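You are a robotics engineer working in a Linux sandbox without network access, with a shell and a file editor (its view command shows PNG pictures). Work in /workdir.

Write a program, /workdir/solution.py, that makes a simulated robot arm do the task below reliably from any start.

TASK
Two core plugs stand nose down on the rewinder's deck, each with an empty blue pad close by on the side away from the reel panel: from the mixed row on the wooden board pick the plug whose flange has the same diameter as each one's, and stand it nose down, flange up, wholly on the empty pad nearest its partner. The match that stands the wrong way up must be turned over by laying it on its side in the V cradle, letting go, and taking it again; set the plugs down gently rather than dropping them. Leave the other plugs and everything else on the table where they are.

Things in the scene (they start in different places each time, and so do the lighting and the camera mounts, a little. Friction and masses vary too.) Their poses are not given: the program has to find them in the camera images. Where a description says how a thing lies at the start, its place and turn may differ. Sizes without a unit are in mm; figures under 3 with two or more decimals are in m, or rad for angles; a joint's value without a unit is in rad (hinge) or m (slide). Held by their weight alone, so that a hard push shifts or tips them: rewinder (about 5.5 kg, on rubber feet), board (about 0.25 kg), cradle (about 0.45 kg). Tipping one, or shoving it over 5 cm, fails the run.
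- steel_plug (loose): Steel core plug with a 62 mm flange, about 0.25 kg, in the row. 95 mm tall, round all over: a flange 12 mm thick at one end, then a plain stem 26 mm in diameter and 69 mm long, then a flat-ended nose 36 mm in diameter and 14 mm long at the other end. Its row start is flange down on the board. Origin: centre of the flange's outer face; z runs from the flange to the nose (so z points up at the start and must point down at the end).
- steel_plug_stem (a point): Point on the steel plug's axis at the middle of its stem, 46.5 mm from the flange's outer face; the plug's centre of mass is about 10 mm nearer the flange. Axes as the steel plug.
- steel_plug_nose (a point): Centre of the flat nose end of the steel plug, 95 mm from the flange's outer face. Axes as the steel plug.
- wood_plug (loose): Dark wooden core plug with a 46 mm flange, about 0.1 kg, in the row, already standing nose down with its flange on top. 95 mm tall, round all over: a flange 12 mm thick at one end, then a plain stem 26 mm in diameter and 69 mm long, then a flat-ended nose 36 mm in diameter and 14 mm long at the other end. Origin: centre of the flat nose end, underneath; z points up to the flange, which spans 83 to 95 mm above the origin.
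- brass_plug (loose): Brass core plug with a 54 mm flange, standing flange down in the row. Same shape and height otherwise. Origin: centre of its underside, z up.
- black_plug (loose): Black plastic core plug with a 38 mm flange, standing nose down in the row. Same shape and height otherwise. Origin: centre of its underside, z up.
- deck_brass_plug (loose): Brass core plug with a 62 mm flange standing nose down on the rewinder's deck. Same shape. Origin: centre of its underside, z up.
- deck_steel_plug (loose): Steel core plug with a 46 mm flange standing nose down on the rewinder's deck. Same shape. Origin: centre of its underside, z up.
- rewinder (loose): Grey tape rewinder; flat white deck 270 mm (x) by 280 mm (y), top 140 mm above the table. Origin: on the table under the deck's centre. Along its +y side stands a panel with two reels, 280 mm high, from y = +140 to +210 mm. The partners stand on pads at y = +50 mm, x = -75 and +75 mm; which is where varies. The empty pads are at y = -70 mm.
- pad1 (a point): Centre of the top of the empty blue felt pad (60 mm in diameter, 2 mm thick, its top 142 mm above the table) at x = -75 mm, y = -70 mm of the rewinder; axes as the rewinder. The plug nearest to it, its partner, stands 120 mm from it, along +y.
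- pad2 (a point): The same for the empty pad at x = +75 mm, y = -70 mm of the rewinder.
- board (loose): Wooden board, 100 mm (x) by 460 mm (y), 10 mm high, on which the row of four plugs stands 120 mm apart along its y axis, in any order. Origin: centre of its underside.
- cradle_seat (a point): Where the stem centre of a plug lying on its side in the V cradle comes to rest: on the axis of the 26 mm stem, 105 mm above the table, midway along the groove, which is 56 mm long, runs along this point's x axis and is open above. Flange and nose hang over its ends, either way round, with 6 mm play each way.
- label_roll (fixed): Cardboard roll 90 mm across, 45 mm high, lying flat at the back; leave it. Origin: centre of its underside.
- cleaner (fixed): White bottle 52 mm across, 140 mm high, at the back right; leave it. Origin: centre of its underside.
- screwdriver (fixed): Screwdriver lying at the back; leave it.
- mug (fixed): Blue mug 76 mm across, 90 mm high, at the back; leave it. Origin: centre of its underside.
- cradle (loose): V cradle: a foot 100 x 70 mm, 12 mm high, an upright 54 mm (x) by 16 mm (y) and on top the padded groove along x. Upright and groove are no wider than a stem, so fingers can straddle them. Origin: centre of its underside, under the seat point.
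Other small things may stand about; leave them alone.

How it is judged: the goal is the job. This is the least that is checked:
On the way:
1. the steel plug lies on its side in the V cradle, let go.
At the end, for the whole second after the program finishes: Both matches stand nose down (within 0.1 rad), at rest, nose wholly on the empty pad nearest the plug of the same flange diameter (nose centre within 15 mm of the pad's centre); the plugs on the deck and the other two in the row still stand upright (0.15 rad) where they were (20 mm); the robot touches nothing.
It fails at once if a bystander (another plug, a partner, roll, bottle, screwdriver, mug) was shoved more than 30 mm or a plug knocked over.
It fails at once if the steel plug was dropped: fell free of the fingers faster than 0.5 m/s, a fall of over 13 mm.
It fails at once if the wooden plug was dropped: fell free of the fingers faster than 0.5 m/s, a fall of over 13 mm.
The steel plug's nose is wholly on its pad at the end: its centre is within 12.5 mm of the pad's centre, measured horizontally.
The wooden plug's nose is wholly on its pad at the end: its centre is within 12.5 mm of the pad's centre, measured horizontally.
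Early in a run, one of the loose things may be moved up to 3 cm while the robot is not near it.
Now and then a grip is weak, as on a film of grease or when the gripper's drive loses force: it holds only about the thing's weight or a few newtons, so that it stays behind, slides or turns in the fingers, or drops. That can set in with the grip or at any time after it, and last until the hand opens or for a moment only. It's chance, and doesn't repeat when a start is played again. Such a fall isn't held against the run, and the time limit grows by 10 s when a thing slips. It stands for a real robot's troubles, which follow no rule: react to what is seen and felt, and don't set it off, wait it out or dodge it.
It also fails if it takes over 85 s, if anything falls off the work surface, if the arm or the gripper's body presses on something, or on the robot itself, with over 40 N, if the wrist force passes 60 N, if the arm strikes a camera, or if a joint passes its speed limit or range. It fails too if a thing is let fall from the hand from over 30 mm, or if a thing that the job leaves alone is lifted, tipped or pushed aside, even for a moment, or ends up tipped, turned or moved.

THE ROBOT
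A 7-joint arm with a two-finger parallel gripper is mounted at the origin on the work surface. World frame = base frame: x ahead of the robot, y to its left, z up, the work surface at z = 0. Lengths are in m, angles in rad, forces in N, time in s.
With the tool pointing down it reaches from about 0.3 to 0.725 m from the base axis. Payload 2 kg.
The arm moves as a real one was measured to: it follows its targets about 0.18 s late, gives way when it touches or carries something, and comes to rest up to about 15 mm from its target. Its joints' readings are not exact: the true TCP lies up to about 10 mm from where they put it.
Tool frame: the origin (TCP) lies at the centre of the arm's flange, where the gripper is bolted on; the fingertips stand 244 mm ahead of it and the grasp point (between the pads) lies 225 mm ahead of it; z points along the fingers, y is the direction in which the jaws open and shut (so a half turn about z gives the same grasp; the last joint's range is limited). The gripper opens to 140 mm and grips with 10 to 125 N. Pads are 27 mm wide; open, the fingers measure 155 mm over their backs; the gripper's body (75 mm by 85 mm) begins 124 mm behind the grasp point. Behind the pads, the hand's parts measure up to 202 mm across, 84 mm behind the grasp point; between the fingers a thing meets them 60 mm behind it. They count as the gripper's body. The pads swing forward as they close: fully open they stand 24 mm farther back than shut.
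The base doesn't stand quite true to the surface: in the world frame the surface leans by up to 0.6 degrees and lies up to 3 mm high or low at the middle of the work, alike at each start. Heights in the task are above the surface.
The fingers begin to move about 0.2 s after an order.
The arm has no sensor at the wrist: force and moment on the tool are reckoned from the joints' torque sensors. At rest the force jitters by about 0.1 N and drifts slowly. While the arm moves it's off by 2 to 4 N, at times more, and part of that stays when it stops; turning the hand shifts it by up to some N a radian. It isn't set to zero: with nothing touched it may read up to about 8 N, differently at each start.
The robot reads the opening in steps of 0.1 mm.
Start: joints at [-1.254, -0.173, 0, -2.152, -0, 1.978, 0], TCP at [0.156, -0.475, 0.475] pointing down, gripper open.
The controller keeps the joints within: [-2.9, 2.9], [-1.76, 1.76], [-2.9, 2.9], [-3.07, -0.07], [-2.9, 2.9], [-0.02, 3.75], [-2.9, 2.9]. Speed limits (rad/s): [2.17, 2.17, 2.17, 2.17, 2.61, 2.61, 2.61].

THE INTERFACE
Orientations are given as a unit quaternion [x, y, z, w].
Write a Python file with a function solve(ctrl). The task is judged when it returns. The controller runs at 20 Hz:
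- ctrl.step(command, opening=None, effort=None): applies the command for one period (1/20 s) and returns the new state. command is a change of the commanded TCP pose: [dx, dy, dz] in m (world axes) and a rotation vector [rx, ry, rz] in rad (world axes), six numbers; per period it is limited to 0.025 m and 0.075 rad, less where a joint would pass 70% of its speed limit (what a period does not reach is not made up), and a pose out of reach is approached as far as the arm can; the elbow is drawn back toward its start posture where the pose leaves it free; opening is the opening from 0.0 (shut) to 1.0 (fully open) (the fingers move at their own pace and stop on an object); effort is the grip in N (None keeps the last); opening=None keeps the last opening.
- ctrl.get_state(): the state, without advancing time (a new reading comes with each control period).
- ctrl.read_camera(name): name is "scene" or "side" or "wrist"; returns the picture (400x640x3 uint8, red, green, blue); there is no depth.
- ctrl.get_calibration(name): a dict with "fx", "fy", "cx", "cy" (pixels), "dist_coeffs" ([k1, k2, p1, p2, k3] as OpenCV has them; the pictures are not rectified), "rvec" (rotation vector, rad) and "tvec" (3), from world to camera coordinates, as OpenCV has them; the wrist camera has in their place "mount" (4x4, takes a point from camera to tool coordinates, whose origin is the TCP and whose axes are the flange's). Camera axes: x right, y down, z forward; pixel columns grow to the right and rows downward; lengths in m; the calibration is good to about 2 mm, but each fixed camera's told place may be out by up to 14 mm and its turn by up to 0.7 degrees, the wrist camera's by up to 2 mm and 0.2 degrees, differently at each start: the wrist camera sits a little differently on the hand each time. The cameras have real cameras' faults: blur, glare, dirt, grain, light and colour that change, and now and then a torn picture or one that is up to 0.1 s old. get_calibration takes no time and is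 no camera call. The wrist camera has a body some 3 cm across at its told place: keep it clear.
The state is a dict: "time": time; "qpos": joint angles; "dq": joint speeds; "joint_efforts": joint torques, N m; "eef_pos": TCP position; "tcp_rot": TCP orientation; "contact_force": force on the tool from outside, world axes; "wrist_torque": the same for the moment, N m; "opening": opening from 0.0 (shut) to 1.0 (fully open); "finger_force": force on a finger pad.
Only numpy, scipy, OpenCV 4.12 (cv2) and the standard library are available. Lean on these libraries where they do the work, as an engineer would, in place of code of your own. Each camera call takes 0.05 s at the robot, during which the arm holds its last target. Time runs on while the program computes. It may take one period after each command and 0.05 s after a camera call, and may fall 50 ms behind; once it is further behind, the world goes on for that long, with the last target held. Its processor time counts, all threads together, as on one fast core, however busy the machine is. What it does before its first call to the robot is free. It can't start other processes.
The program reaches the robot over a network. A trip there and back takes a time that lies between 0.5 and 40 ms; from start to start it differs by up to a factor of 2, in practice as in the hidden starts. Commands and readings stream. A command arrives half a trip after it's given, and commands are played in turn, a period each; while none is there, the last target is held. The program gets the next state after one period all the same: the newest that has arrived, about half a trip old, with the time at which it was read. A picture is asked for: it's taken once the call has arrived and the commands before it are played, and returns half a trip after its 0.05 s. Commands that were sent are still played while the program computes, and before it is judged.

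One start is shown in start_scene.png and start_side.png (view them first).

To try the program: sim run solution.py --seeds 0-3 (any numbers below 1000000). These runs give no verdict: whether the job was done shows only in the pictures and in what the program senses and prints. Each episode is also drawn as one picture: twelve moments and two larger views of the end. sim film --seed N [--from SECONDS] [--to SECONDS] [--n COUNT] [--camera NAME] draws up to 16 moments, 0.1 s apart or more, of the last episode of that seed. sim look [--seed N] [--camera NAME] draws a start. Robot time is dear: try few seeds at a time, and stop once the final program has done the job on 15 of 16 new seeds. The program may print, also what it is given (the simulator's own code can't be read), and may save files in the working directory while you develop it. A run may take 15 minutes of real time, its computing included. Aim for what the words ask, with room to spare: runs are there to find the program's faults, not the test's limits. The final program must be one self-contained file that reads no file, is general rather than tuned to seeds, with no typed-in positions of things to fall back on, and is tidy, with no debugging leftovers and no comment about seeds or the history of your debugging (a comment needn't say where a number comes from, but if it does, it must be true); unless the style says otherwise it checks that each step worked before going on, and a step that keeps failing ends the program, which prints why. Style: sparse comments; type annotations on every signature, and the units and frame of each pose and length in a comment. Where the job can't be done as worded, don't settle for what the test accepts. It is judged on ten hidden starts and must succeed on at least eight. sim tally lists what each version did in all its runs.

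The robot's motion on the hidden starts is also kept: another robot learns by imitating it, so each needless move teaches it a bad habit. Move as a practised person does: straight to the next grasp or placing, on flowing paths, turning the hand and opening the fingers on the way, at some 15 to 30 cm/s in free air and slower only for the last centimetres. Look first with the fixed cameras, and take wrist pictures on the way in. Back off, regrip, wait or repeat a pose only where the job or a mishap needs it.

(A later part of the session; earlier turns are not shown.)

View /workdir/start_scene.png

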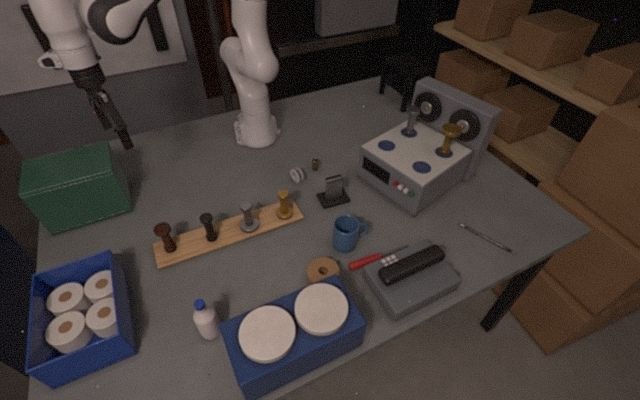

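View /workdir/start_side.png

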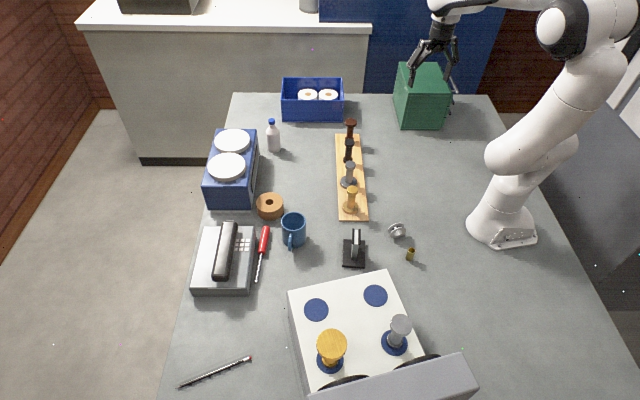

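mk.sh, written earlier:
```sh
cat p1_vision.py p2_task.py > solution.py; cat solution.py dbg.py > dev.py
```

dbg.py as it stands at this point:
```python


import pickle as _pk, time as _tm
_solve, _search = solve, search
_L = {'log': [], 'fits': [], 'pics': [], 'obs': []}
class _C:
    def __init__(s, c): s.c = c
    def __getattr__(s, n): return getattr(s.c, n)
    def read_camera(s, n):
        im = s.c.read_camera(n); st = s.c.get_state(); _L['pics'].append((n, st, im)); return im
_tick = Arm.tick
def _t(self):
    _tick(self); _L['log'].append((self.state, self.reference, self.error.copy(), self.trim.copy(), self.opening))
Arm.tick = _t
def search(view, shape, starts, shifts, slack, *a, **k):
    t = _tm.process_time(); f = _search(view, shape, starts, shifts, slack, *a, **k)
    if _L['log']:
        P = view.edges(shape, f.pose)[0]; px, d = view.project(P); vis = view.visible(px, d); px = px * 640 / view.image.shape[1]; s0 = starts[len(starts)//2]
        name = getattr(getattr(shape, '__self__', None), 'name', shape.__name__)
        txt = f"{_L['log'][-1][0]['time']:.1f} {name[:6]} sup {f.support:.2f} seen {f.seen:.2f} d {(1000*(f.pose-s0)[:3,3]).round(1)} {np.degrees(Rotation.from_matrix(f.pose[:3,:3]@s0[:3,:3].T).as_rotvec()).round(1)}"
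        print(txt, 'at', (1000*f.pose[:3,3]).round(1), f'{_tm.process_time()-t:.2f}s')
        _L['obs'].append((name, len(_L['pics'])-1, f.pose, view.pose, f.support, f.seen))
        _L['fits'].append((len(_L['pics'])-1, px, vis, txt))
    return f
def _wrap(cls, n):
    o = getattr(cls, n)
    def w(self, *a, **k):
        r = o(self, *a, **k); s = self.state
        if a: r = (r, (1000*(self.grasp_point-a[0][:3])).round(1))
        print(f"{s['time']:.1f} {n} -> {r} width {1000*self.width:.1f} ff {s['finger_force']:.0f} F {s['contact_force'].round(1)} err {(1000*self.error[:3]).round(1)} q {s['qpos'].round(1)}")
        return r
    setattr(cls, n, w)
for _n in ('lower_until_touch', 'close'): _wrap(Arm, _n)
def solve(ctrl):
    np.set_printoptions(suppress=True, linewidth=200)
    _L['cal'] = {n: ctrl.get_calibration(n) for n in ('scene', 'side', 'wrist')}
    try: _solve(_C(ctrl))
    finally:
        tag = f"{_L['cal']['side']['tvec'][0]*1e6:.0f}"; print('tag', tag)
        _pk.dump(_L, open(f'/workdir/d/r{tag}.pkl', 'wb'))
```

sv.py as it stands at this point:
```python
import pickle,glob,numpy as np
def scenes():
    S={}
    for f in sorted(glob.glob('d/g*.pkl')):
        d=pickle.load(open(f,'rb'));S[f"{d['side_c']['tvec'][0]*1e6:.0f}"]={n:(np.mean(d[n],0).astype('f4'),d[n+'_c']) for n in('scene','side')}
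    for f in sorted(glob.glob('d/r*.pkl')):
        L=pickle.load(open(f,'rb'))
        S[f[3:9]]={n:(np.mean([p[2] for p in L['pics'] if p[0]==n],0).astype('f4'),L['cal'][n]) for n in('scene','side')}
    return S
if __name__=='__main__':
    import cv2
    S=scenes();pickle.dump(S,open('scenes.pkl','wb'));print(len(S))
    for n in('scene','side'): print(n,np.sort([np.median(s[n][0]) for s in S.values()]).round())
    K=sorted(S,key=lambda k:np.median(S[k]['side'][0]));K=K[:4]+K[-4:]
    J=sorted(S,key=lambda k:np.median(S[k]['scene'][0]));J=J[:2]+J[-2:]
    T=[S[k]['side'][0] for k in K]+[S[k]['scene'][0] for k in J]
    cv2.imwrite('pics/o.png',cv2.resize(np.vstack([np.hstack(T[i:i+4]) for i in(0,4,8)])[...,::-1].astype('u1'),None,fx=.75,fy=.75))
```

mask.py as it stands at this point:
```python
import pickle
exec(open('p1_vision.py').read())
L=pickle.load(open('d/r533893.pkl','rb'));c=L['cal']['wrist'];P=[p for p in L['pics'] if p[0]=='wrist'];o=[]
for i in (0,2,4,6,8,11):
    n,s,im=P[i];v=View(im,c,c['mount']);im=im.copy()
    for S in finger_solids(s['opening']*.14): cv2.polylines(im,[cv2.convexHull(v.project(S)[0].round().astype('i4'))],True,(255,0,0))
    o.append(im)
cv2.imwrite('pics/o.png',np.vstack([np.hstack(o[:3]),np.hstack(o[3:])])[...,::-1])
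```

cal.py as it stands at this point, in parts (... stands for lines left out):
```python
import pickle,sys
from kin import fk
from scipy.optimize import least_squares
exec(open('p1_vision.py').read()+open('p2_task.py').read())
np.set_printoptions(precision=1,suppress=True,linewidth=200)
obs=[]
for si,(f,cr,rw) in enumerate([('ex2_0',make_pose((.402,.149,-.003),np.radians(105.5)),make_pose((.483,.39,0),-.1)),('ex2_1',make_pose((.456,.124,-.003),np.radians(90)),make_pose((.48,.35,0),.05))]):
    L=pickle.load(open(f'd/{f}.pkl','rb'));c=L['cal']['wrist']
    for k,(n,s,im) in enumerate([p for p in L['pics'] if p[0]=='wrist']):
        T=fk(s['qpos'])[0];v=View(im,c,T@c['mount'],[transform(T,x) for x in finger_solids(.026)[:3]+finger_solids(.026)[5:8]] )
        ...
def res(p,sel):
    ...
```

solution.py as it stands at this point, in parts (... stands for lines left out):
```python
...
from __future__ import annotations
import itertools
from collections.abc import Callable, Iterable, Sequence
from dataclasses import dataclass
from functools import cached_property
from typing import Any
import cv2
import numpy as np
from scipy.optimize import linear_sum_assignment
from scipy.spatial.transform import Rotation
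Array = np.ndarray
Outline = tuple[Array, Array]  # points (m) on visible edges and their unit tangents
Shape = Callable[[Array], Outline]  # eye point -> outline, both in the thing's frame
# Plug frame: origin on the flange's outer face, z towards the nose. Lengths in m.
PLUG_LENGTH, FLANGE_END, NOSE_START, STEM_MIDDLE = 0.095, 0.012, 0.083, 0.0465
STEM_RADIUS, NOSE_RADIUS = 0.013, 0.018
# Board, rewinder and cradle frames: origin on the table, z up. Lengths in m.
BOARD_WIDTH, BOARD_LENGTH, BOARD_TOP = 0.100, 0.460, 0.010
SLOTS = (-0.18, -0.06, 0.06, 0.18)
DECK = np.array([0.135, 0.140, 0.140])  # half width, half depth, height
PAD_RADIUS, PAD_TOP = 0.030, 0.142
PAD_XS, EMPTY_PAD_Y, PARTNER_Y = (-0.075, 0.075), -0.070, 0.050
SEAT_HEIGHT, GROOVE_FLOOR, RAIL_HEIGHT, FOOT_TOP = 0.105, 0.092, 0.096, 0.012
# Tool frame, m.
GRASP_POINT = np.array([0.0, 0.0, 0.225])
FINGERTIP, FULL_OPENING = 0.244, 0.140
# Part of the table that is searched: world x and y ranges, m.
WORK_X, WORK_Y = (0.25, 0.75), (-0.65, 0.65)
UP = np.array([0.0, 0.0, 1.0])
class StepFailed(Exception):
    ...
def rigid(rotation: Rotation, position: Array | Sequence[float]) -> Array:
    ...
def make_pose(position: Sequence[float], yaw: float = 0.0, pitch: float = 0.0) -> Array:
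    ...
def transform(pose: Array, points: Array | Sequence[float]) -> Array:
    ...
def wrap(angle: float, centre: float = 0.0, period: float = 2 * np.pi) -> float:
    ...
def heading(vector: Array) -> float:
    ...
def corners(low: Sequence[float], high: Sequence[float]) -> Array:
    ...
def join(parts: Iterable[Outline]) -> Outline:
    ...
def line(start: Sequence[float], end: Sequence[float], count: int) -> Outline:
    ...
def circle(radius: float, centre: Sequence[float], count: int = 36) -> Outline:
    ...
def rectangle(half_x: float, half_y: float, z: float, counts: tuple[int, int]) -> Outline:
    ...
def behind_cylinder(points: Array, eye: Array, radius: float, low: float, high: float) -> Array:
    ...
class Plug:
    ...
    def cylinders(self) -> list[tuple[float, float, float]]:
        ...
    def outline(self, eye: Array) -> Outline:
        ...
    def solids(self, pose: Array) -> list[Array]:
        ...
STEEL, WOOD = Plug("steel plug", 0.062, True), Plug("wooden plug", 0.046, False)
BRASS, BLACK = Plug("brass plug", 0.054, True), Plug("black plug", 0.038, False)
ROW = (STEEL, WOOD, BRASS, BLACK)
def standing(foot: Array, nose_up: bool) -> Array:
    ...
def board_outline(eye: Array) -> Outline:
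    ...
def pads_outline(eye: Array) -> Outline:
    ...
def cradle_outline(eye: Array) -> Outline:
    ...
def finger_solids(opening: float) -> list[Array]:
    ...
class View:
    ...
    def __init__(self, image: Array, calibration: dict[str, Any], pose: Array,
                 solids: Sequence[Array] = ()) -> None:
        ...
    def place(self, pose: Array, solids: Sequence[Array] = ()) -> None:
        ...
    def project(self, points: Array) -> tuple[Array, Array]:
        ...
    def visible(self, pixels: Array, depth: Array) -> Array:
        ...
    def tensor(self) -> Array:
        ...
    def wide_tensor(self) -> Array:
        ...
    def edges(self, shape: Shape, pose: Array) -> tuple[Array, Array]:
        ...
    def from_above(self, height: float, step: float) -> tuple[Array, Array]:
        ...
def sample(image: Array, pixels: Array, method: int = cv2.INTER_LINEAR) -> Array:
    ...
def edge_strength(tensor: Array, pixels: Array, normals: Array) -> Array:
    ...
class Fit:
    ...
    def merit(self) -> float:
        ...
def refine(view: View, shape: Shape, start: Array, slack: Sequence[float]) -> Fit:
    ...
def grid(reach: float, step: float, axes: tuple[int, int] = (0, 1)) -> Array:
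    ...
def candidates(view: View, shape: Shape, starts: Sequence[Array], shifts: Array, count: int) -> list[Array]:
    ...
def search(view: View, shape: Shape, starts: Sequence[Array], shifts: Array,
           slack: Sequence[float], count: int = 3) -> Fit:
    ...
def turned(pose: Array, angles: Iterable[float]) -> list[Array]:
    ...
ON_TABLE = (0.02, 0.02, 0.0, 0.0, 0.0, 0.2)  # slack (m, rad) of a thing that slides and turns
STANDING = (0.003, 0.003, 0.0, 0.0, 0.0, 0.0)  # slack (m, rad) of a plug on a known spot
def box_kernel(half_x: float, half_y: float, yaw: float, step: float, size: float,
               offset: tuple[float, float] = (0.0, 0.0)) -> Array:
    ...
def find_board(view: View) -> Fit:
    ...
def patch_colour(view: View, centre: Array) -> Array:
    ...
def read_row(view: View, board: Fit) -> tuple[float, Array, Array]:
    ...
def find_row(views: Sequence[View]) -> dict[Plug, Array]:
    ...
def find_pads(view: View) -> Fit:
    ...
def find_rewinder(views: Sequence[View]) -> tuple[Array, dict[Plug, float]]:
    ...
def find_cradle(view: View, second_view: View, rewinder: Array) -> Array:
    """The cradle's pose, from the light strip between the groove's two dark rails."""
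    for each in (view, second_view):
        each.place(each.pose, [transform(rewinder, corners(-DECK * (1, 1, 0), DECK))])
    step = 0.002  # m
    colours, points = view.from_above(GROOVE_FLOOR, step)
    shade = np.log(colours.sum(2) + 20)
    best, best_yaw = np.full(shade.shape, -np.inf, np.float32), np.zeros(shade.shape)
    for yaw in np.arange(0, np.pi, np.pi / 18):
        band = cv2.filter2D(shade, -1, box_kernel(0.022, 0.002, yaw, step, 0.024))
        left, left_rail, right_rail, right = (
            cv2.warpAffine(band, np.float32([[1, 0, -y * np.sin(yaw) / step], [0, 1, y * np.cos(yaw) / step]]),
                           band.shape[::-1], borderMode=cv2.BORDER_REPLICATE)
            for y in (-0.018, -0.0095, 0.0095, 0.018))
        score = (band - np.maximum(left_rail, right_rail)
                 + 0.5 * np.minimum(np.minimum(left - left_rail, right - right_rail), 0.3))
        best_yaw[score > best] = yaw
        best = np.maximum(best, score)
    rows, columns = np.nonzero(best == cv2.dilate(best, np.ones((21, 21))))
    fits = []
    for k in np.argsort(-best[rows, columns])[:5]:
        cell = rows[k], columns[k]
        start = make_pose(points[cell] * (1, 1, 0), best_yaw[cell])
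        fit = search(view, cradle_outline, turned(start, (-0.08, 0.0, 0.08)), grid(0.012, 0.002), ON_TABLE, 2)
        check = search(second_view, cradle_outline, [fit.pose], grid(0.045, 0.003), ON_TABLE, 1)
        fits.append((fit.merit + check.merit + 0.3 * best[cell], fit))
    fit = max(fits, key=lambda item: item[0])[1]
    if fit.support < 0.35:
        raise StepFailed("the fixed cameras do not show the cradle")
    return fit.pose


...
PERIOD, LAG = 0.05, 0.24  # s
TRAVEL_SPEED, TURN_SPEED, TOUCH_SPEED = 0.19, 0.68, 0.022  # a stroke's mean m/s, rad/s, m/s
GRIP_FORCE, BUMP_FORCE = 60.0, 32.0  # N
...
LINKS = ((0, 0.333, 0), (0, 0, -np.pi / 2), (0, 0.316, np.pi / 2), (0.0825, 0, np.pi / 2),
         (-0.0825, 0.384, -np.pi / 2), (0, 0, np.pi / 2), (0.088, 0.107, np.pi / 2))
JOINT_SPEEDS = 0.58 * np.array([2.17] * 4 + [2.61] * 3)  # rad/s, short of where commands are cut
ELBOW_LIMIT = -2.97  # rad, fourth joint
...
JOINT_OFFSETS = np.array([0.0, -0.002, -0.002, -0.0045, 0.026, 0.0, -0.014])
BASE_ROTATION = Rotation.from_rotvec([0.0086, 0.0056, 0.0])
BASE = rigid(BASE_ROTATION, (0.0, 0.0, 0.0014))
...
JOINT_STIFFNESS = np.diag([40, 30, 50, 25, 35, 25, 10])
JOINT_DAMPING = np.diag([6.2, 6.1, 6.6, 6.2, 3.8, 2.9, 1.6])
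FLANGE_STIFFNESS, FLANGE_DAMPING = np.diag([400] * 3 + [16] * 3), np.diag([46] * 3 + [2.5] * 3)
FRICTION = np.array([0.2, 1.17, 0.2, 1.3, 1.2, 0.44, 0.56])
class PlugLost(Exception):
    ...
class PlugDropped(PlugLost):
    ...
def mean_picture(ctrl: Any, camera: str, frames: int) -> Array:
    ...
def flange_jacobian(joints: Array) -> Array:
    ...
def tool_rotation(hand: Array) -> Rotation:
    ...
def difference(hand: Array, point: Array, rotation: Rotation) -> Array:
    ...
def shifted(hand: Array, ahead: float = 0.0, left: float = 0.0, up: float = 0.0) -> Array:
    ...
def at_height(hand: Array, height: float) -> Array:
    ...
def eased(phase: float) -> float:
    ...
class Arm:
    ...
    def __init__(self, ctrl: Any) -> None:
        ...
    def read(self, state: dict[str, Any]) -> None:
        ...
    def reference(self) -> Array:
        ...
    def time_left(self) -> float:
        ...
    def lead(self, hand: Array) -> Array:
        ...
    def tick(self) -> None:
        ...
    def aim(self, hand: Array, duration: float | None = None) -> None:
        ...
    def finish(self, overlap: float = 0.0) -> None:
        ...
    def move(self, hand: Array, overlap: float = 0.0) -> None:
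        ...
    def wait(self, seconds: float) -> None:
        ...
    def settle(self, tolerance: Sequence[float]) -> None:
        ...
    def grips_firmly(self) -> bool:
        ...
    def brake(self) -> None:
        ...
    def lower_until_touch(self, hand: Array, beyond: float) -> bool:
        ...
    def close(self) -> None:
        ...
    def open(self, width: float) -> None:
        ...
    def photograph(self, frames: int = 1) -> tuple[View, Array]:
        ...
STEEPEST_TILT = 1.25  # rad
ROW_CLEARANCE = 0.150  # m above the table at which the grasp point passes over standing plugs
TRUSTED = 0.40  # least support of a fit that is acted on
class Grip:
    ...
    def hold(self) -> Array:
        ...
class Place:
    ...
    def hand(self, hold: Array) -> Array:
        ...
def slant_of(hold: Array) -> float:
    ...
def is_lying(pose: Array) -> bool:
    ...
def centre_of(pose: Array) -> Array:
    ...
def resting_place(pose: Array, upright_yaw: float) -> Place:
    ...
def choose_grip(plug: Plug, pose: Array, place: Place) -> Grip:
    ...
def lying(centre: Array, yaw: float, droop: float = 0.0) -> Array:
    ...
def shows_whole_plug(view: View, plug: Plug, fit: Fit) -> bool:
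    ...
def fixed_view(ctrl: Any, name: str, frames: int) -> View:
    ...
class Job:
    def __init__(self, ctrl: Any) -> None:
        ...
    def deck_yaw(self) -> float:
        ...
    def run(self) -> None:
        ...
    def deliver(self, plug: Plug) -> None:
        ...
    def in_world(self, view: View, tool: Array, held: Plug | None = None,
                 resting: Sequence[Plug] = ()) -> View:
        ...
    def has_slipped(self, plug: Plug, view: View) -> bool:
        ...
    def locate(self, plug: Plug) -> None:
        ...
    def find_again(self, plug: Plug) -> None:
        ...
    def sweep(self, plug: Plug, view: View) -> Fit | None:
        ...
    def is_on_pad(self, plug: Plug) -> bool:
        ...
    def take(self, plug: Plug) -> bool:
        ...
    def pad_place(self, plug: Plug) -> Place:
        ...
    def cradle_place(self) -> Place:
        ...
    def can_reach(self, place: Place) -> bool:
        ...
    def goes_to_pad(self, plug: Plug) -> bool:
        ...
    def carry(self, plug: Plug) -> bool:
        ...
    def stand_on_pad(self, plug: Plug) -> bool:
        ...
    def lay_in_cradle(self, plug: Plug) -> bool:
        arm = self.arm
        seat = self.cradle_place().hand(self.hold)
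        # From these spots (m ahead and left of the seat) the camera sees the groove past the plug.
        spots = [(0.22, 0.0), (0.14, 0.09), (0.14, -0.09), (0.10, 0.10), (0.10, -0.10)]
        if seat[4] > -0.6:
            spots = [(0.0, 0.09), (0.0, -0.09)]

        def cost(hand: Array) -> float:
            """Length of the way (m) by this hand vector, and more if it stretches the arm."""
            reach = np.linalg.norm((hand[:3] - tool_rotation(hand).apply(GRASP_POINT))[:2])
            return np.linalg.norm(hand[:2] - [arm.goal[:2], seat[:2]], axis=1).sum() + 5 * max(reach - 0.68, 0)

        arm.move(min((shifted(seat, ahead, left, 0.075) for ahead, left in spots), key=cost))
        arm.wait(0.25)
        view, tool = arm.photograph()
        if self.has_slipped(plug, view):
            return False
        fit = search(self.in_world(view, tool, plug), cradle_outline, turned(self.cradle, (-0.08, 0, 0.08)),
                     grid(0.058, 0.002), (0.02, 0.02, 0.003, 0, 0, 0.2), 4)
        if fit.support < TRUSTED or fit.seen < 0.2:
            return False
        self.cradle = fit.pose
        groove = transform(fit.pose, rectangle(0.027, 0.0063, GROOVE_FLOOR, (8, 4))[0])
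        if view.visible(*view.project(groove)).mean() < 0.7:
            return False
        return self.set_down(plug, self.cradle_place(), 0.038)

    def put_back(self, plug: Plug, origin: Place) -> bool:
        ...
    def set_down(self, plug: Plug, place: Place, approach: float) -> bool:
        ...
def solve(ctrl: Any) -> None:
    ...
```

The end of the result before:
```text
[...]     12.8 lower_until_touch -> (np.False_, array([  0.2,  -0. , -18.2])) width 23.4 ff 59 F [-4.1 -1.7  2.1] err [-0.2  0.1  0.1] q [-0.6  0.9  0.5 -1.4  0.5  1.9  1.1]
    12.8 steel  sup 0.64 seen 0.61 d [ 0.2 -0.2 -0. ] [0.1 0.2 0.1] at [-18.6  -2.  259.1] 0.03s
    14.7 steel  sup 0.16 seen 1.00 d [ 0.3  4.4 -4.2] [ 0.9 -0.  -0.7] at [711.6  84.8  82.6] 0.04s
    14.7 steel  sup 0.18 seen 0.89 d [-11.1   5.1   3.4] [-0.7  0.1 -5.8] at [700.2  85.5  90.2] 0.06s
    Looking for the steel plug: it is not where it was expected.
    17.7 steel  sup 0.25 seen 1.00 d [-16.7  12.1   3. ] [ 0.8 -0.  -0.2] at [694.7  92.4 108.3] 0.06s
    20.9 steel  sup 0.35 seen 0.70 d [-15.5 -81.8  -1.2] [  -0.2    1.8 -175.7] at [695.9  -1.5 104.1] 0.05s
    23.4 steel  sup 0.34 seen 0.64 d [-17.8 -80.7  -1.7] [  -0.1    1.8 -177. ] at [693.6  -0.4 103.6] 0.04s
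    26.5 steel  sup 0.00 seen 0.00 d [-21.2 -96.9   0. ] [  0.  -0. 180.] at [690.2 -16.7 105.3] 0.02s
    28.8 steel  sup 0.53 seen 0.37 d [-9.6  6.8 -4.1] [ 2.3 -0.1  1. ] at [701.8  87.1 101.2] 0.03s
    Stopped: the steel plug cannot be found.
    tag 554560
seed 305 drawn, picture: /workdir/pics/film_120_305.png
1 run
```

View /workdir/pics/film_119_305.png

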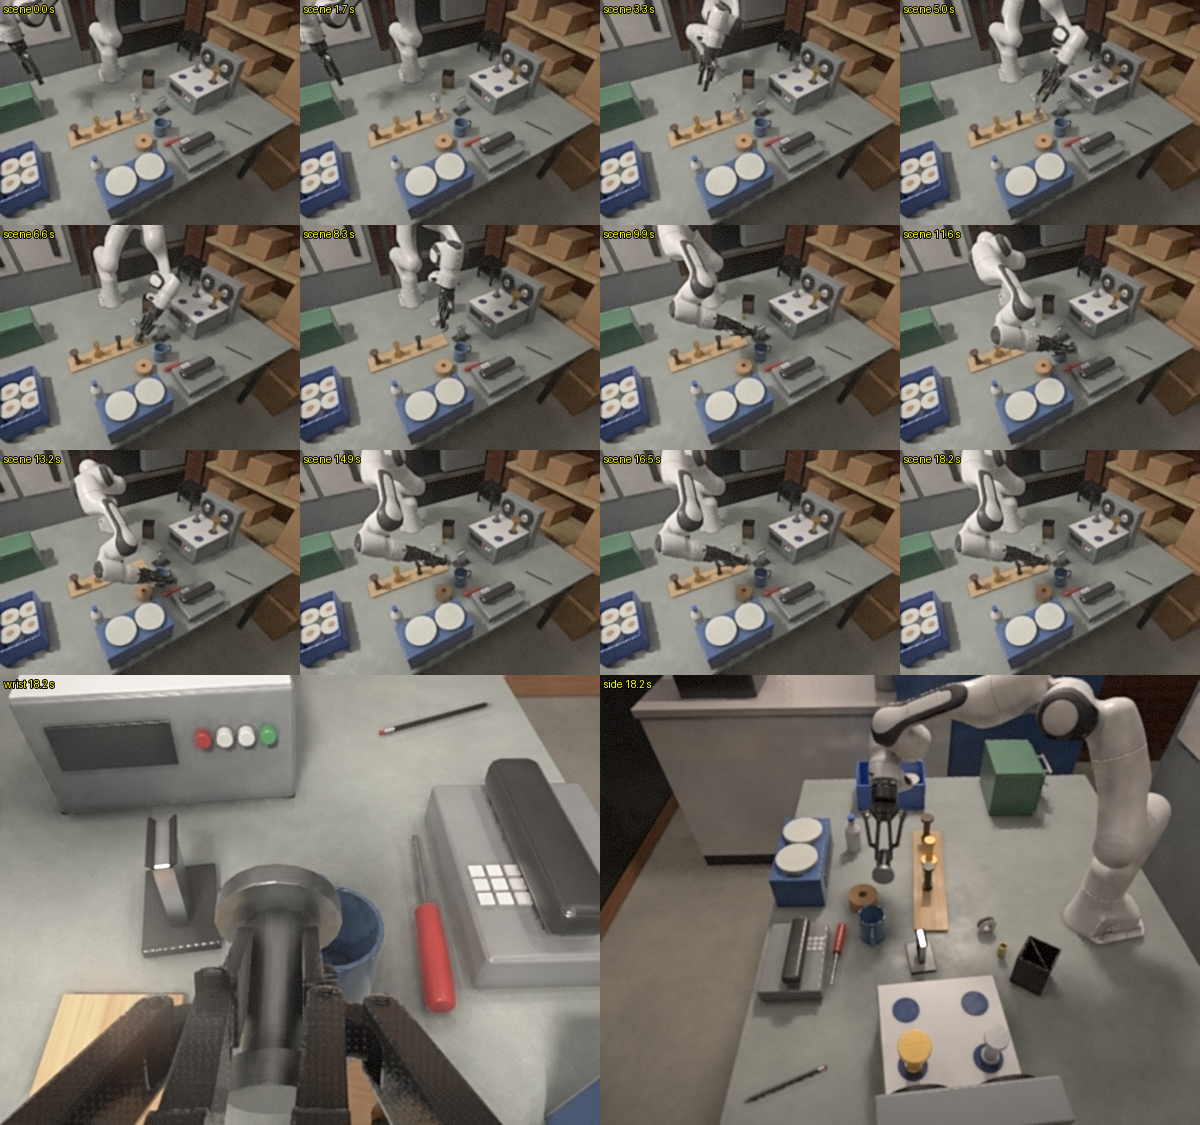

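```bash
cd /workdir && export OMP_NUM_THREADS=1 OPENBLAS_NUM_THREADS=1; python3 - <<'E'
s=open('dbg.py').read()
s=s.replace("r = o(self, *a, **k); s = self.state","r = r0 = o(self, *a, **k); s = self.state").replace("        return r\n    setattr","        return r0\n    setattr")
open('dbg.py','w').write(s)
E
grep -n "r0" dbg.py; python3 sv.py >/dev/null; cat > t5.py <<'E'
import pickle,sys
src=open('solution.py').read()
src=src.replace("        fits.append((fit.merit","        print(points[cell][:2].round(3),round(float(best[cell]),2),fit.pose[:2,3].round(3),round(fit.support,2),round(fit.seen,2),round(check.support,2),round(check.seen,2))\n        fits.append((fit.merit")
src=src.replace("    rows, columns = np.nonzero(best ==","    cv2.imwrite('pics/o.png',cv2.resize(np.hstack([colours[...,::-1],cv2.merge([np.clip(best*250,0,255)]*3)])[230:480].astype('u1'),None,fx=3.5,fy=3.5))\n    rows, columns = np.nonzero(best ==")
exec(src)
S=pickle.load(open('scenes.pkl','rb'))['554560']
def view(im,c): return View(im,c,BASE@np.linalg.inv(rigid(Rotation.from_rotvec(np.ravel(c['rvec'])),np.ravel(c['tvec']))))
V=[view(*S[n]) for n in('scene','side')];rw,_=find_rewinder(V);find_cradle(V[1],V[0],rw)
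E
python3 t5.py
```

View /workdir/pics/o.png

```text
28:        r = r0 = o(self, *a, **k); s = self.state
31:        return r0
[0.368 0.458] 0.69 [0.366 0.469] 0.43 0.89 0.0 0.0
[0.714 0.088] 0.68 [0.713 0.078] 0.58 1.0 0.44 1.0
[0.666 0.012] 0.67 [0.674 0.022] 0.39 1.0 0.32 1.0
[0.528 0.472] 0.62 [0.529 0.483] 0.49 0.83 0.16 0.74
[0.63  0.092] 0.52 [0.648 0.093] 0.46 1.0 0.37 1.0
```

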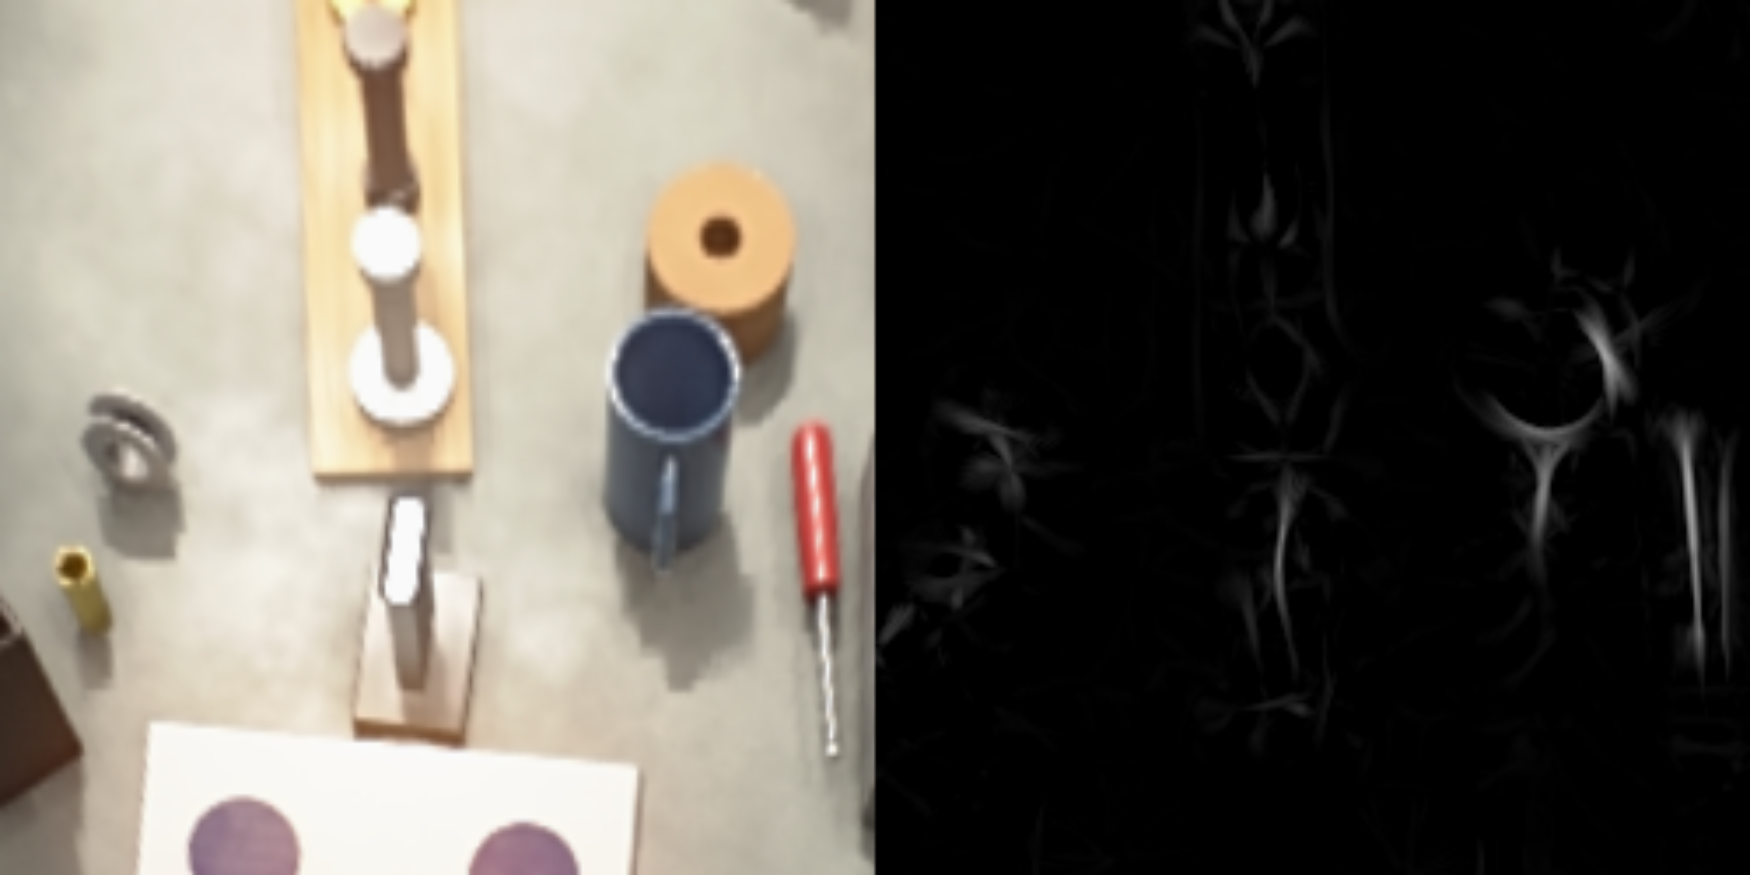

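```bash
cd /workdir && export OMP_NUM_THREADS=1 OPENBLAS_NUM_THREADS=1; python3 - <<'E'
s=open('p1_vision.py').read()
def rep(a,b):
    global s
    assert s.count(a)==1,a
    s=s.replace(a,b)
a=s.index("    rows, columns = np.nonzero(best ==")
s=s[:a]+'''    best[~view.visible(*view.project(points))] = -1.0
    rows, columns = np.nonzero(best == cv2.dilate(best, np.ones((21, 21))))
    fits = []
    for k in np.argsort(-best[rows, columns])[:10]:
        cell = rows[k], columns[k]
        starts = turned(make_pose(points[cell] * (1, 1, 0), best_yaw[cell]), (-0.1, 0.0, 0.1))
        fits.append(search(view, cradle_outline, starts, grid(0.018, 0.002), ON_TABLE, 1))

    def joint_merit(fit: Fit) -> float:
        return fit.merit + search(second_view, cradle_outline, [fit.pose], grid(0.045, 0.003), ON_TABLE, 1).merit

    fit = max(sorted(fits, key=lambda fit: fit.merit)[-3:], key=joint_merit)
    if fit.support < 0.4:
        raise StepFailed("the fixed cameras do not show the cradle")
    return fit.pose
'''
rep("[transform(rewinder, corners(-DECK * (1, 1, 0), DECK))]","[transform(rewinder, corners(*box)) for box in ((-DECK * (1, 1, 0), DECK), PANEL)]")
rep('''PAD_RADIUS, PAD_TOP =''','''PANEL = ((-0.135, 0.140, 0.0), (0.135, 0.210, 0.280))  # opposite corners
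PAD_RADIUS, PAD_TOP =''')
open('p1_vision.py','w').write(s)
s=open('p2_task.py').read()
rep("if fit.support < TRUSTED or fit.seen < 0.2:","if fit.support < 0.5 or fit.seen < 0.2:")
open('p2_task.py','w').write(s)
E
sh mk.sh; cat > t6.py <<'E'
import pickle,time,sys
from multiprocessing import Pool
src=open('solution.py').read()
src=src.replace("    if fit.support < 0.4:\n        raise StepFailed(\"the fixed cameras do not show the cr","    M.extend([[f is fit for f in fits].index(True),fit.support,joint_merit(fit),joint_merit(fit)-max(joint_merit(f) for f in fits if np.linalg.norm(f.pose[:3,3]-fit.pose[:3,3])>.03)])\n    if fit.support < 0.4:\n        raise StepFailed(\"the fixed cameras do not show the cr")
M=[];exec(src);cv2.setNumThreads(1);np.set_printoptions(precision=2,suppress=True,linewidth=200)
S=pickle.load(open('scenes.pkl','rb'))
def view(im,c): return View(im,c,BASE@np.linalg.inv(rigid(Rotation.from_rotvec(np.ravel(c['rvec'])),np.ravel(c['tvec']))))
def one(k,aug):
    M.clear();rng=np.random.default_rng(0);V=[]
    for n in('scene','side'):
        im,c=S[k][n];m=np.median(im)
        if aug==1 and n=='side': im=np.clip(im*195/m+15,0,255)
        if aug==2: im=np.clip(im*(16 if n=='scene' else 80)/m+rng.normal(0,2 if n=='scene' else 5,im.shape),0,255)
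        V.append(view(im,c))
    rw,px=find_rewinder(V)
    try: cr=find_cradle(V[1],V[0],rw)
    except StepFailed: cr=np.eye(4)
    crop=None
    if aug==0:
        im=cv2.resize(np.clip(V[1].image,0,255).astype('u1'),None,fx=2,fy=2);P=V[1].project(V[1].edges(cradle_outline,cr)[0])[0]*2+.5
        for p in P: cv2.circle(im,tuple(p.round().astype(int)),0,(255,0,0),-1)
        crop=cv2.getRectSubPix(im,(130,130),tuple(map(float,P.mean(0))))
    return np.r_[cr[:2,3],np.sin(2*heading(cr[:,0]))/10],list(M),crop
def f(k): return k,[one(k,a) for a in range(3)]
R=Pool(8).map(f,S)
for a in range(3):
    A=np.array([r[a][1] for k,r in R]);print(a,'rank sup joint margin: min',A.min(0),'max',A.max(0),'p5',np.percentile(A,5,0))
    for k,r in R:
        if abs(r[a][0]-r[0][0]).max()>.025 or (a==0 and (r[a][1][3]<.25 or r[a][1][0]>0)): print('  ',k,r[a][0],r[a][0]-r[0][0],np.array(r[a][1]))
T=[r[0][2] for k,r in R]
while len(T)%12:T.append(T[0]*0)
cv2.imwrite('pics/o.png',np.vstack([np.hstack(T[i:i+12]) for i in range(0,len(T),12)])[...,::-1])
E
python3 t6.py
```

View /workdir/pics/o.png

```text
0 rank sup joint margin: min [0.   0.59 0.57 0.2 ] max [5.   0.83 1.12 0.67] p5 [0.   0.67 0.74 0.26]
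   551382 [ 0.49  0.08 -0.05] [0. 0. 0.] [0.   0.61 0.74 0.25]
   558483 [ 0.44  0.19 -0.03] [0. 0. 0.] [0.   0.82 0.94 0.25]
   554086 [0.57 0.05 0.06] [0. 0. 0.] [1.   0.72 0.97 0.46]
   514443 [0.4  0.09 0.05] [0. 0. 0.] [1.   0.77 0.88 0.4 ]
   547124 [0.45 0.08 0.05] [0. 0. 0.] [0.   0.73 0.57 0.2 ]
   554560 [ 0.48  0.12 -0.01] [0. 0. 0.] [5.   0.76 1.07 0.44]
1 rank sup joint margin: min [ 0.    0.47  0.41 -0.02] max [7.   0.84 1.11 0.67] p5 [0.   0.63 0.65 0.21]
   539352 [ 0.52 -0.33 -0.01] [ 0.08 -0.33  0.03] [ 6.    0.47  0.41 -0.02]
2 rank sup joint margin: min [0.   0.46 0.39 0.1 ] max [5.   0.79 1.02 0.68] p5 [0.   0.64 0.58 0.23]
   551382 [ 0.49  0.09 -0.02] [0.01 0.01 0.03] [0.   0.69 0.71 0.36]
```

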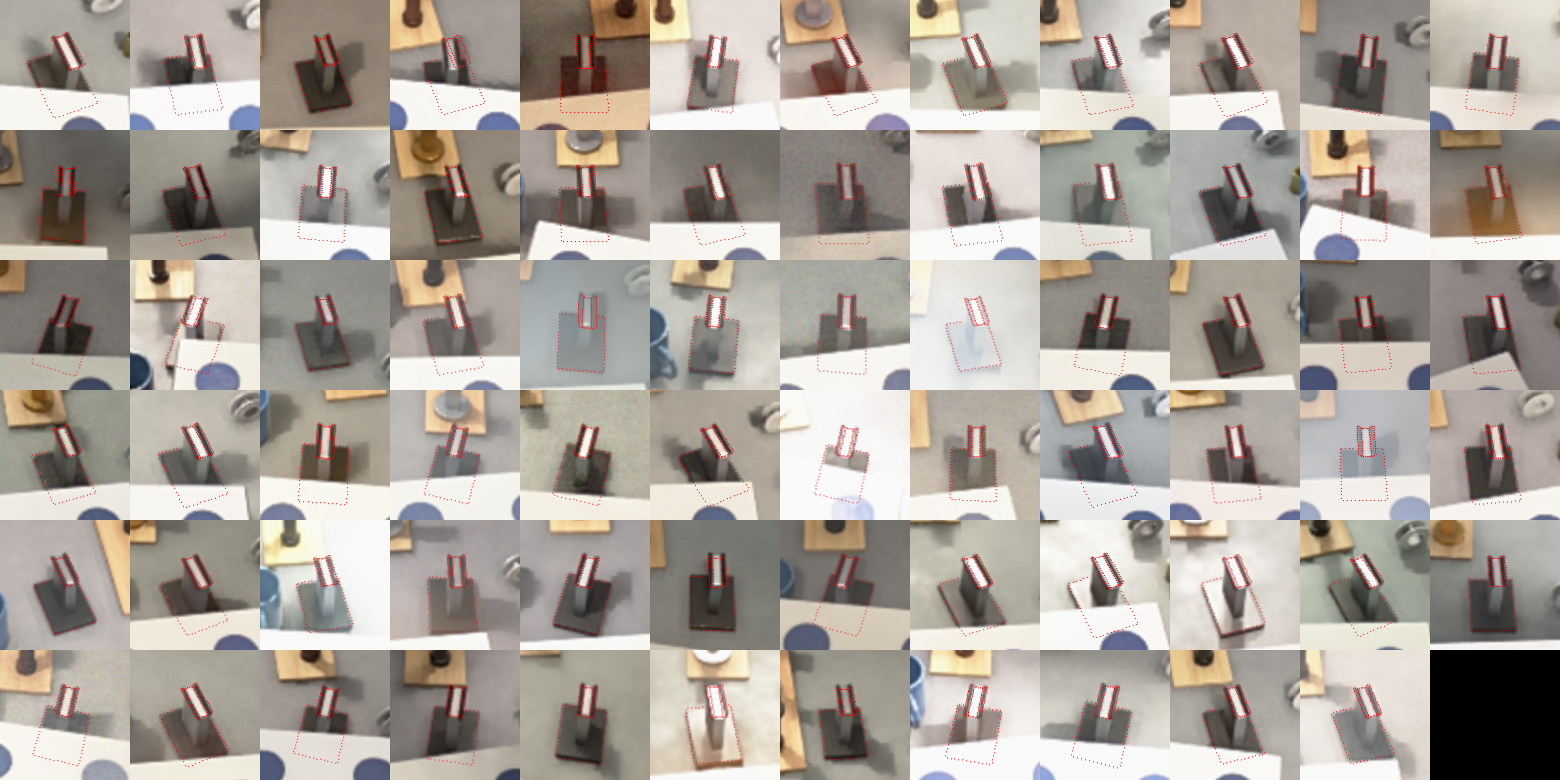

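```bash
cd /workdir && md5sum solution.py; awk 'length>120' solution.py; sim run solution.py --seeds 305 | sed 's/(forces smoothed.*limit)//'; sim run solution.py --seeds 400-407 | sed 's/(forces smoothed.*limit)//'
```

```text
9065a06feb484c767381cc4367f15e2f  solution.py
seed 305: ran (35.43 s, 0.42 s of it while the program computed)
  peaks : {'wrist_N': 8.76, 'joint_speed': 0.62}
seed 305 drawn, picture: /workdir/pics/film_121_305.png
1 run
seed 400: ran (30.85 s, 0.78 s of it while the program computed)
  peaks : {'wrist_N': 8.97, 'joint_speed': 0.64}
seed 401: ran (34.37 s, 0.88 s of it while the program computed)
  peaks : {'wrist_N': 8.18, 'joint_speed': 0.65}
seed 402: ran (33.18 s, 1.0 s of it while the program computed)
  peaks : {'wrist_N': 8.56, 'joint_speed': 0.7}
seed 403: ran (31.58 s, 0.85 s of it while the program computed)
  peaks : {'wrist_N': 8.96, 'joint_speed': 0.64}
seed 404: ran (34.21 s, 0.8 s of it while the program computed)
  peaks : {'wrist_N': 7.13, 'joint_speed': 0.64}
seed 405: ran (32.79 s, 0.47 s of it while the program computed)
  peaks : {'wrist_N': 8.94, 'joint_speed': 0.65}
seed 406: ran (35.57 s, 1.02 s of it while the program computed)
  peaks : {'wrist_N': 10.47, 'joint_speed': 0.63}
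seed 407: ran (37.19 s, 0.66 s of it while the program computed)
  peaks : {'wrist_N': 6.83, 'joint_speed': 0.65}
  printed:
    The grip on the steel plug is weak; putting it down to take it afresh.
seed 400 drawn, picture: /workdir/pics/film_129_400.png
seed 401 drawn, picture: /workdir/pics/film_129_401.png
seed 402 drawn, picture: /workdir/pics/film_129_402.png
seed 403 drawn, picture: /workdir/pics/film_129_403.png
seed 404 drawn, picture: /workdir/pics/film_129_404.png
seed 405 drawn, picture: /workdir/pics/film_129_405.png
seed 406 drawn, picture: /workdir/pics/film_129_406.png
seed 407 drawn, picture: /workdir/pics/film_129_407.png
8 run
```

```bash
cd /workdir && sim run solution.py --seeds 408-415 | sed 's/(forces smoothed.*limit)//' | grep -v drawn; python3 - <<'E'
import cv2,glob,numpy as np
T=[]
for s in range(400,416):
    im=cv2.imread(sorted(glob.glob(f'pics/film_*_{s}.png'))[-1]);t=im[675:,600:].copy()[60:,100:480];cv2.putText(t,str(s),(5,25),0,.8,(0,255,255),2);T.append(t)
cv2.imwrite('pics/o.png',np.vstack([np.hstack(T[i:i+4]) for i in range(0,16,4)]))
E
sim tally | tail -12
```

View /workdir/pics/o.png

```text
seed 408: ran (34.98 s, 0.94 s of it while the program computed)
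  peaks : {'wrist_N': 6.95, 'joint_speed': 0.67}
seed 409: ran (31.19 s, 1.12 s of it while the program computed)
  peaks : {'wrist_N': 8.06, 'joint_speed': 0.69}
seed 410: ran (31.27 s, 1.15 s of it while the program computed)
  peaks : {'wrist_N': 7.51, 'joint_speed': 0.65}
seed 411: ran (30.51 s, 0.45 s of it while the program computed)
  peaks : {'wrist_N': 8.41, 'joint_speed': 0.69}
seed 412: ran (33.87 s, 0.52 s of it while the program computed)
  peaks : {'wrist_N': 9.03, 'joint_speed': 0.66}
seed 413: ran (33.74 s, 0.72 s of it while the program computed)
  peaks : {'wrist_N': 7.07, 'joint_speed': 0.65}
seed 414: ran (33.23 s, 0.77 s of it while the program computed)
  peaks : {'wrist_N': 10.34, 'joint_speed': 0.62}
seed 415: ran (33.44 s, 0.57 s of it while the program computed)
  peaks : {'wrist_N': 8.45, 'joint_speed': 0.61}
8 run
version 18, dev.py: 4 runs, on seeds 30-33; peak wrist force 8 N, highest fall 0 mm, largest shift of a thing to be left alone 0 mm
version 19, dv5.py: 1 runs, on seeds 29; peak wrist force 4 N, highest fall 120 mm, largest shift of a thing to be left alone 0 mm
version 20, dv1.py: 1 runs, on seeds 23; peak wrist force 8 N, highest fall 143 mm, largest shift of a thing to be left alone 0 mm
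version 21, dv5.py: 1 runs, on seeds 29; peak wrist force 7 N, highest fall 97 mm, largest shift of a thing to be left alone 250 mm
version 22, dv1.py: 1 runs, on seeds 23; peak wrist force 8 N, highest fall 129 mm, largest shift of a thing to be left alone 0 mm
version 23, dv5.py: 1 runs, on seeds 29; peak wrist force 7 N, highest fall 96 mm, largest shift of a thing to be left alone 0 mm
version 24, dev.py: 4 runs, on seeds 34-37; peak wrist force 8 N, highest fall 0 mm, largest shift of a thing to be left alone 0 mm
version 25, solution.py: 8 runs, on seeds 100-107; peak wrist force 10 N, highest fall 0 mm, largest shift of a thing to be left alone 0 mm
version 26, dev.py: 2 runs, on seeds 104,106; peak wrist force 8 N, highest fall 0 mm, largest shift of a thing to be left alone 0 mm
version 27, dev.py: 3 runs, on seeds 104,106,305; peak wrist force 30 N, highest fall 30 mm, largest shift of a thing to be left alone 0 mm
version 28, solution.py: 8 runs, on seeds 300-307; peak wrist force 8 N, highest fall 0 mm, largest shift of a thing to be left alone 0 mm
version 29, solution.py as it stands: 17 runs, on seeds 305,400-415; peak wrist force 10 N, highest fall 0 mm, largest shift of a thing to be left alone 0 mm
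```

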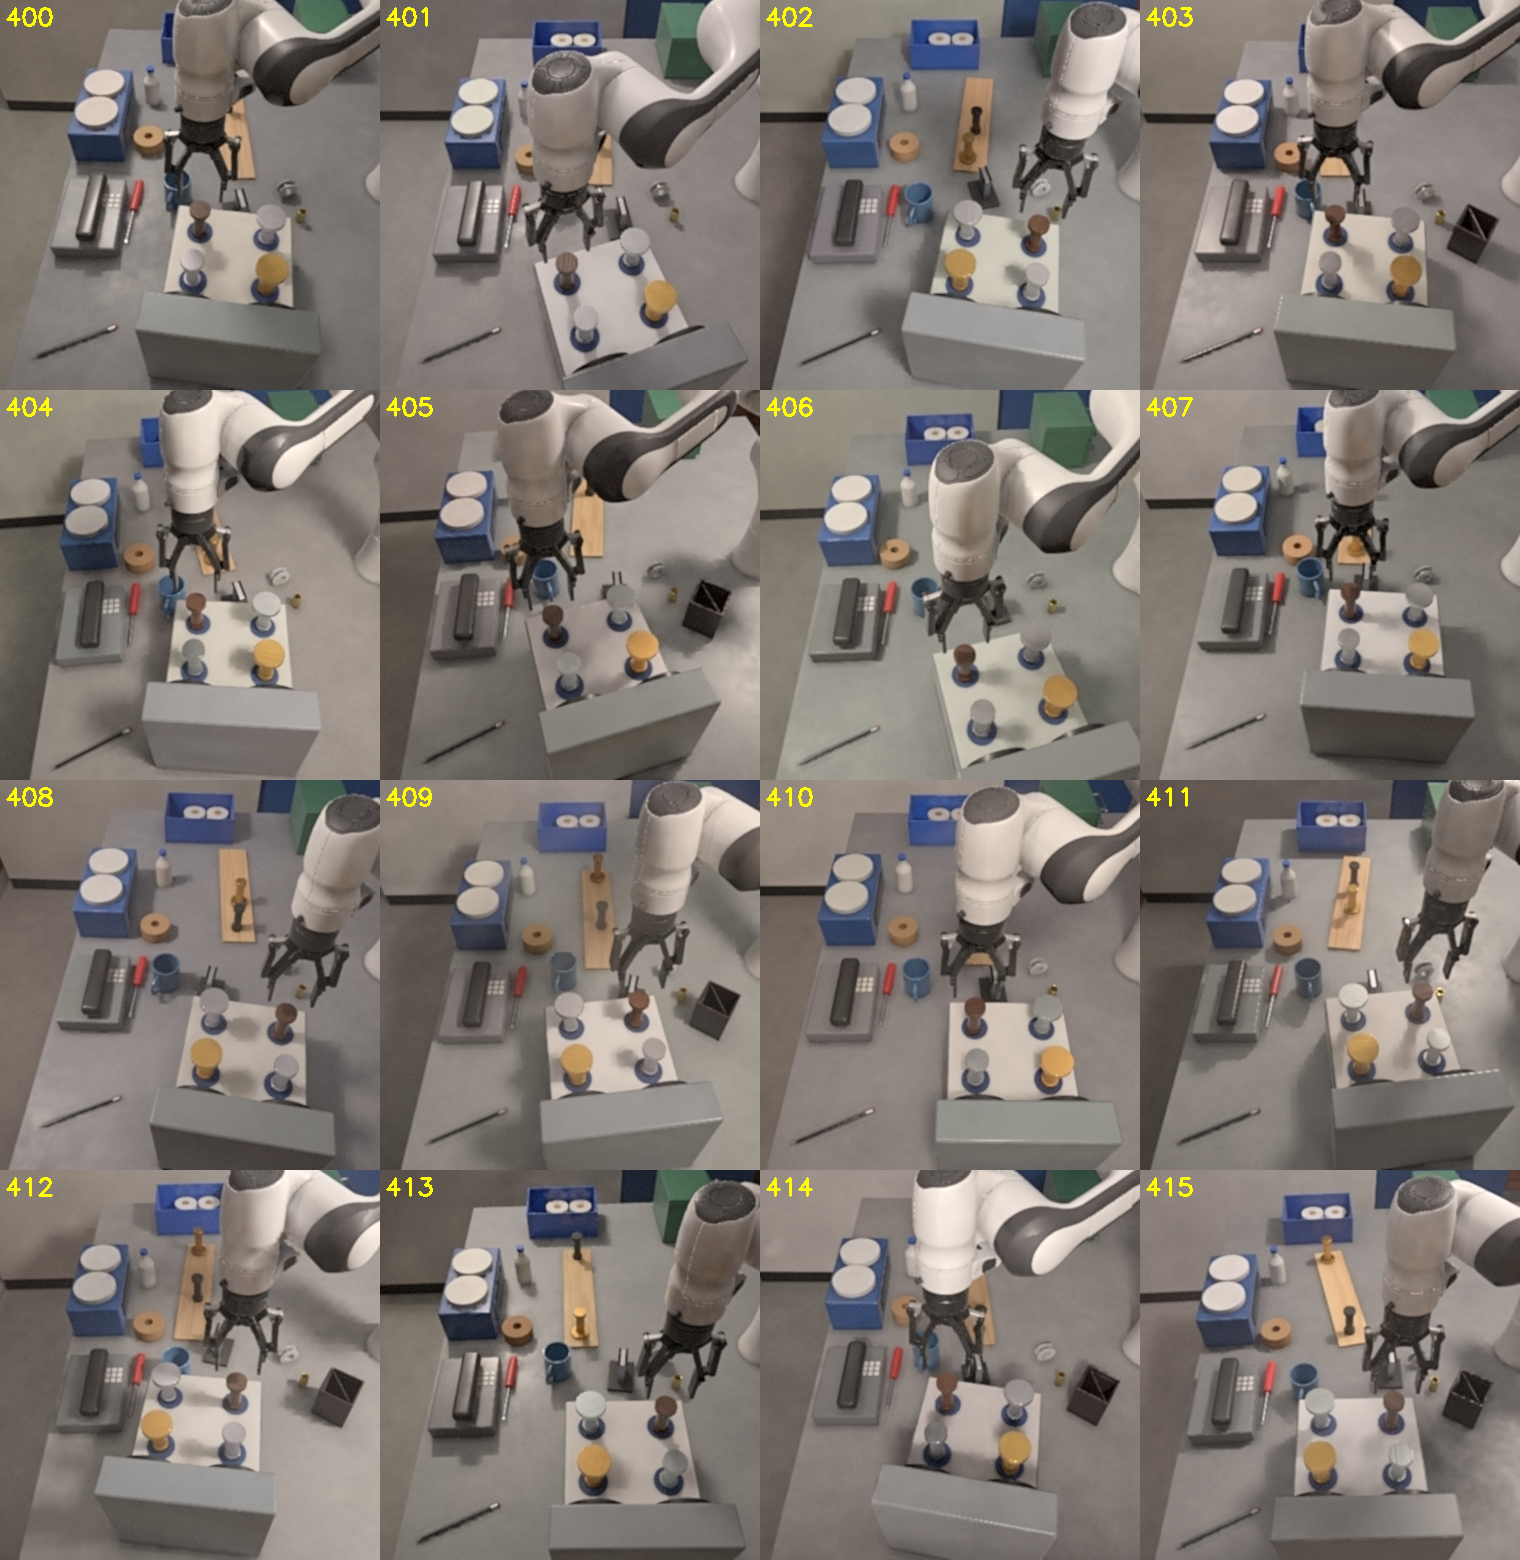

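```bash
cd /workdir && md5sum solution.py; wc -l solution.py; grep -nEi "seed|debug|pickle|[^._a-z]open\(|TODO" solution.py; python3 - <<'E'
import ast,re
src=open('solution.py').read()
for n in ast.walk(ast.parse(src)):
    if isinstance(n,ast.FunctionDef):
        if n.returns is None or any(a.annotation is None and a.arg!='self' for a in n.args.args): print('annot',n.name)
        if len(re.findall(r'\b'+n.name+r'\b',src))<2: print('unused',n.name)
E
sim tally | head -19 | cut -c1-190
```

```text
9065a06feb484c767381cc4367f15e2f  solution.py
1227 solution.py
765:    def open(self, width: float) -> None:
versions 1-17: 86 runs
version 18, dev.py: 4 runs, on seeds 30-33; peak wrist force 8 N, highest fall 0 mm, largest shift of a thing to be left alone 0 mm
version 19, dv5.py: 1 runs, on seeds 29; peak wrist force 4 N, highest fall 120 mm, largest shift of a thing to be left alone 0 mm
version 20, dv1.py: 1 runs, on seeds 23; peak wrist force 8 N, highest fall 143 mm, largest shift of a thing to be left alone 0 mm
version 21, dv5.py: 1 runs, on seeds 29; peak wrist force 7 N, highest fall 97 mm, largest shift of a thing to be left alone 250 mm
version 22, dv1.py: 1 runs, on seeds 23; peak wrist force 8 N, highest fall 129 mm, largest shift of a thing to be left alone 0 mm
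version 23, dv5.py: 1 runs, on seeds 29; peak wrist force 7 N, highest fall 96 mm, largest shift of a thing to be left alone 0 mm
version 24, dev.py: 4 runs, on seeds 34-37; peak wrist force 8 N, highest fall 0 mm, largest shift of a thing to be left alone 0 mm
version 25, solution.py: 8 runs, on seeds 100-107; peak wrist force 10 N, highest fall 0 mm, largest shift of a thing to be left alone 0 mm
version 26, dev.py: 2 runs, on seeds 104,106; peak wrist force 8 N, highest fall 0 mm, largest shift of a thing to be left alone 0 mm
version 27, dev.py: 3 runs, on seeds 104,106,305; peak wrist force 30 N, highest fall 30 mm, largest shift of a thing to be left alone 0 mm
version 28, solution.py: 8 runs, on seeds 300-307; peak wrist force 8 N, highest fall 0 mm, largest shift of a thing to be left alone 0 mm
version 29, solution.py as it stands: 17 runs, on seeds 305,400-415; peak wrist force 10 N, highest fall 0 mm, largest shift of a thing to be left alone 0 mm
```

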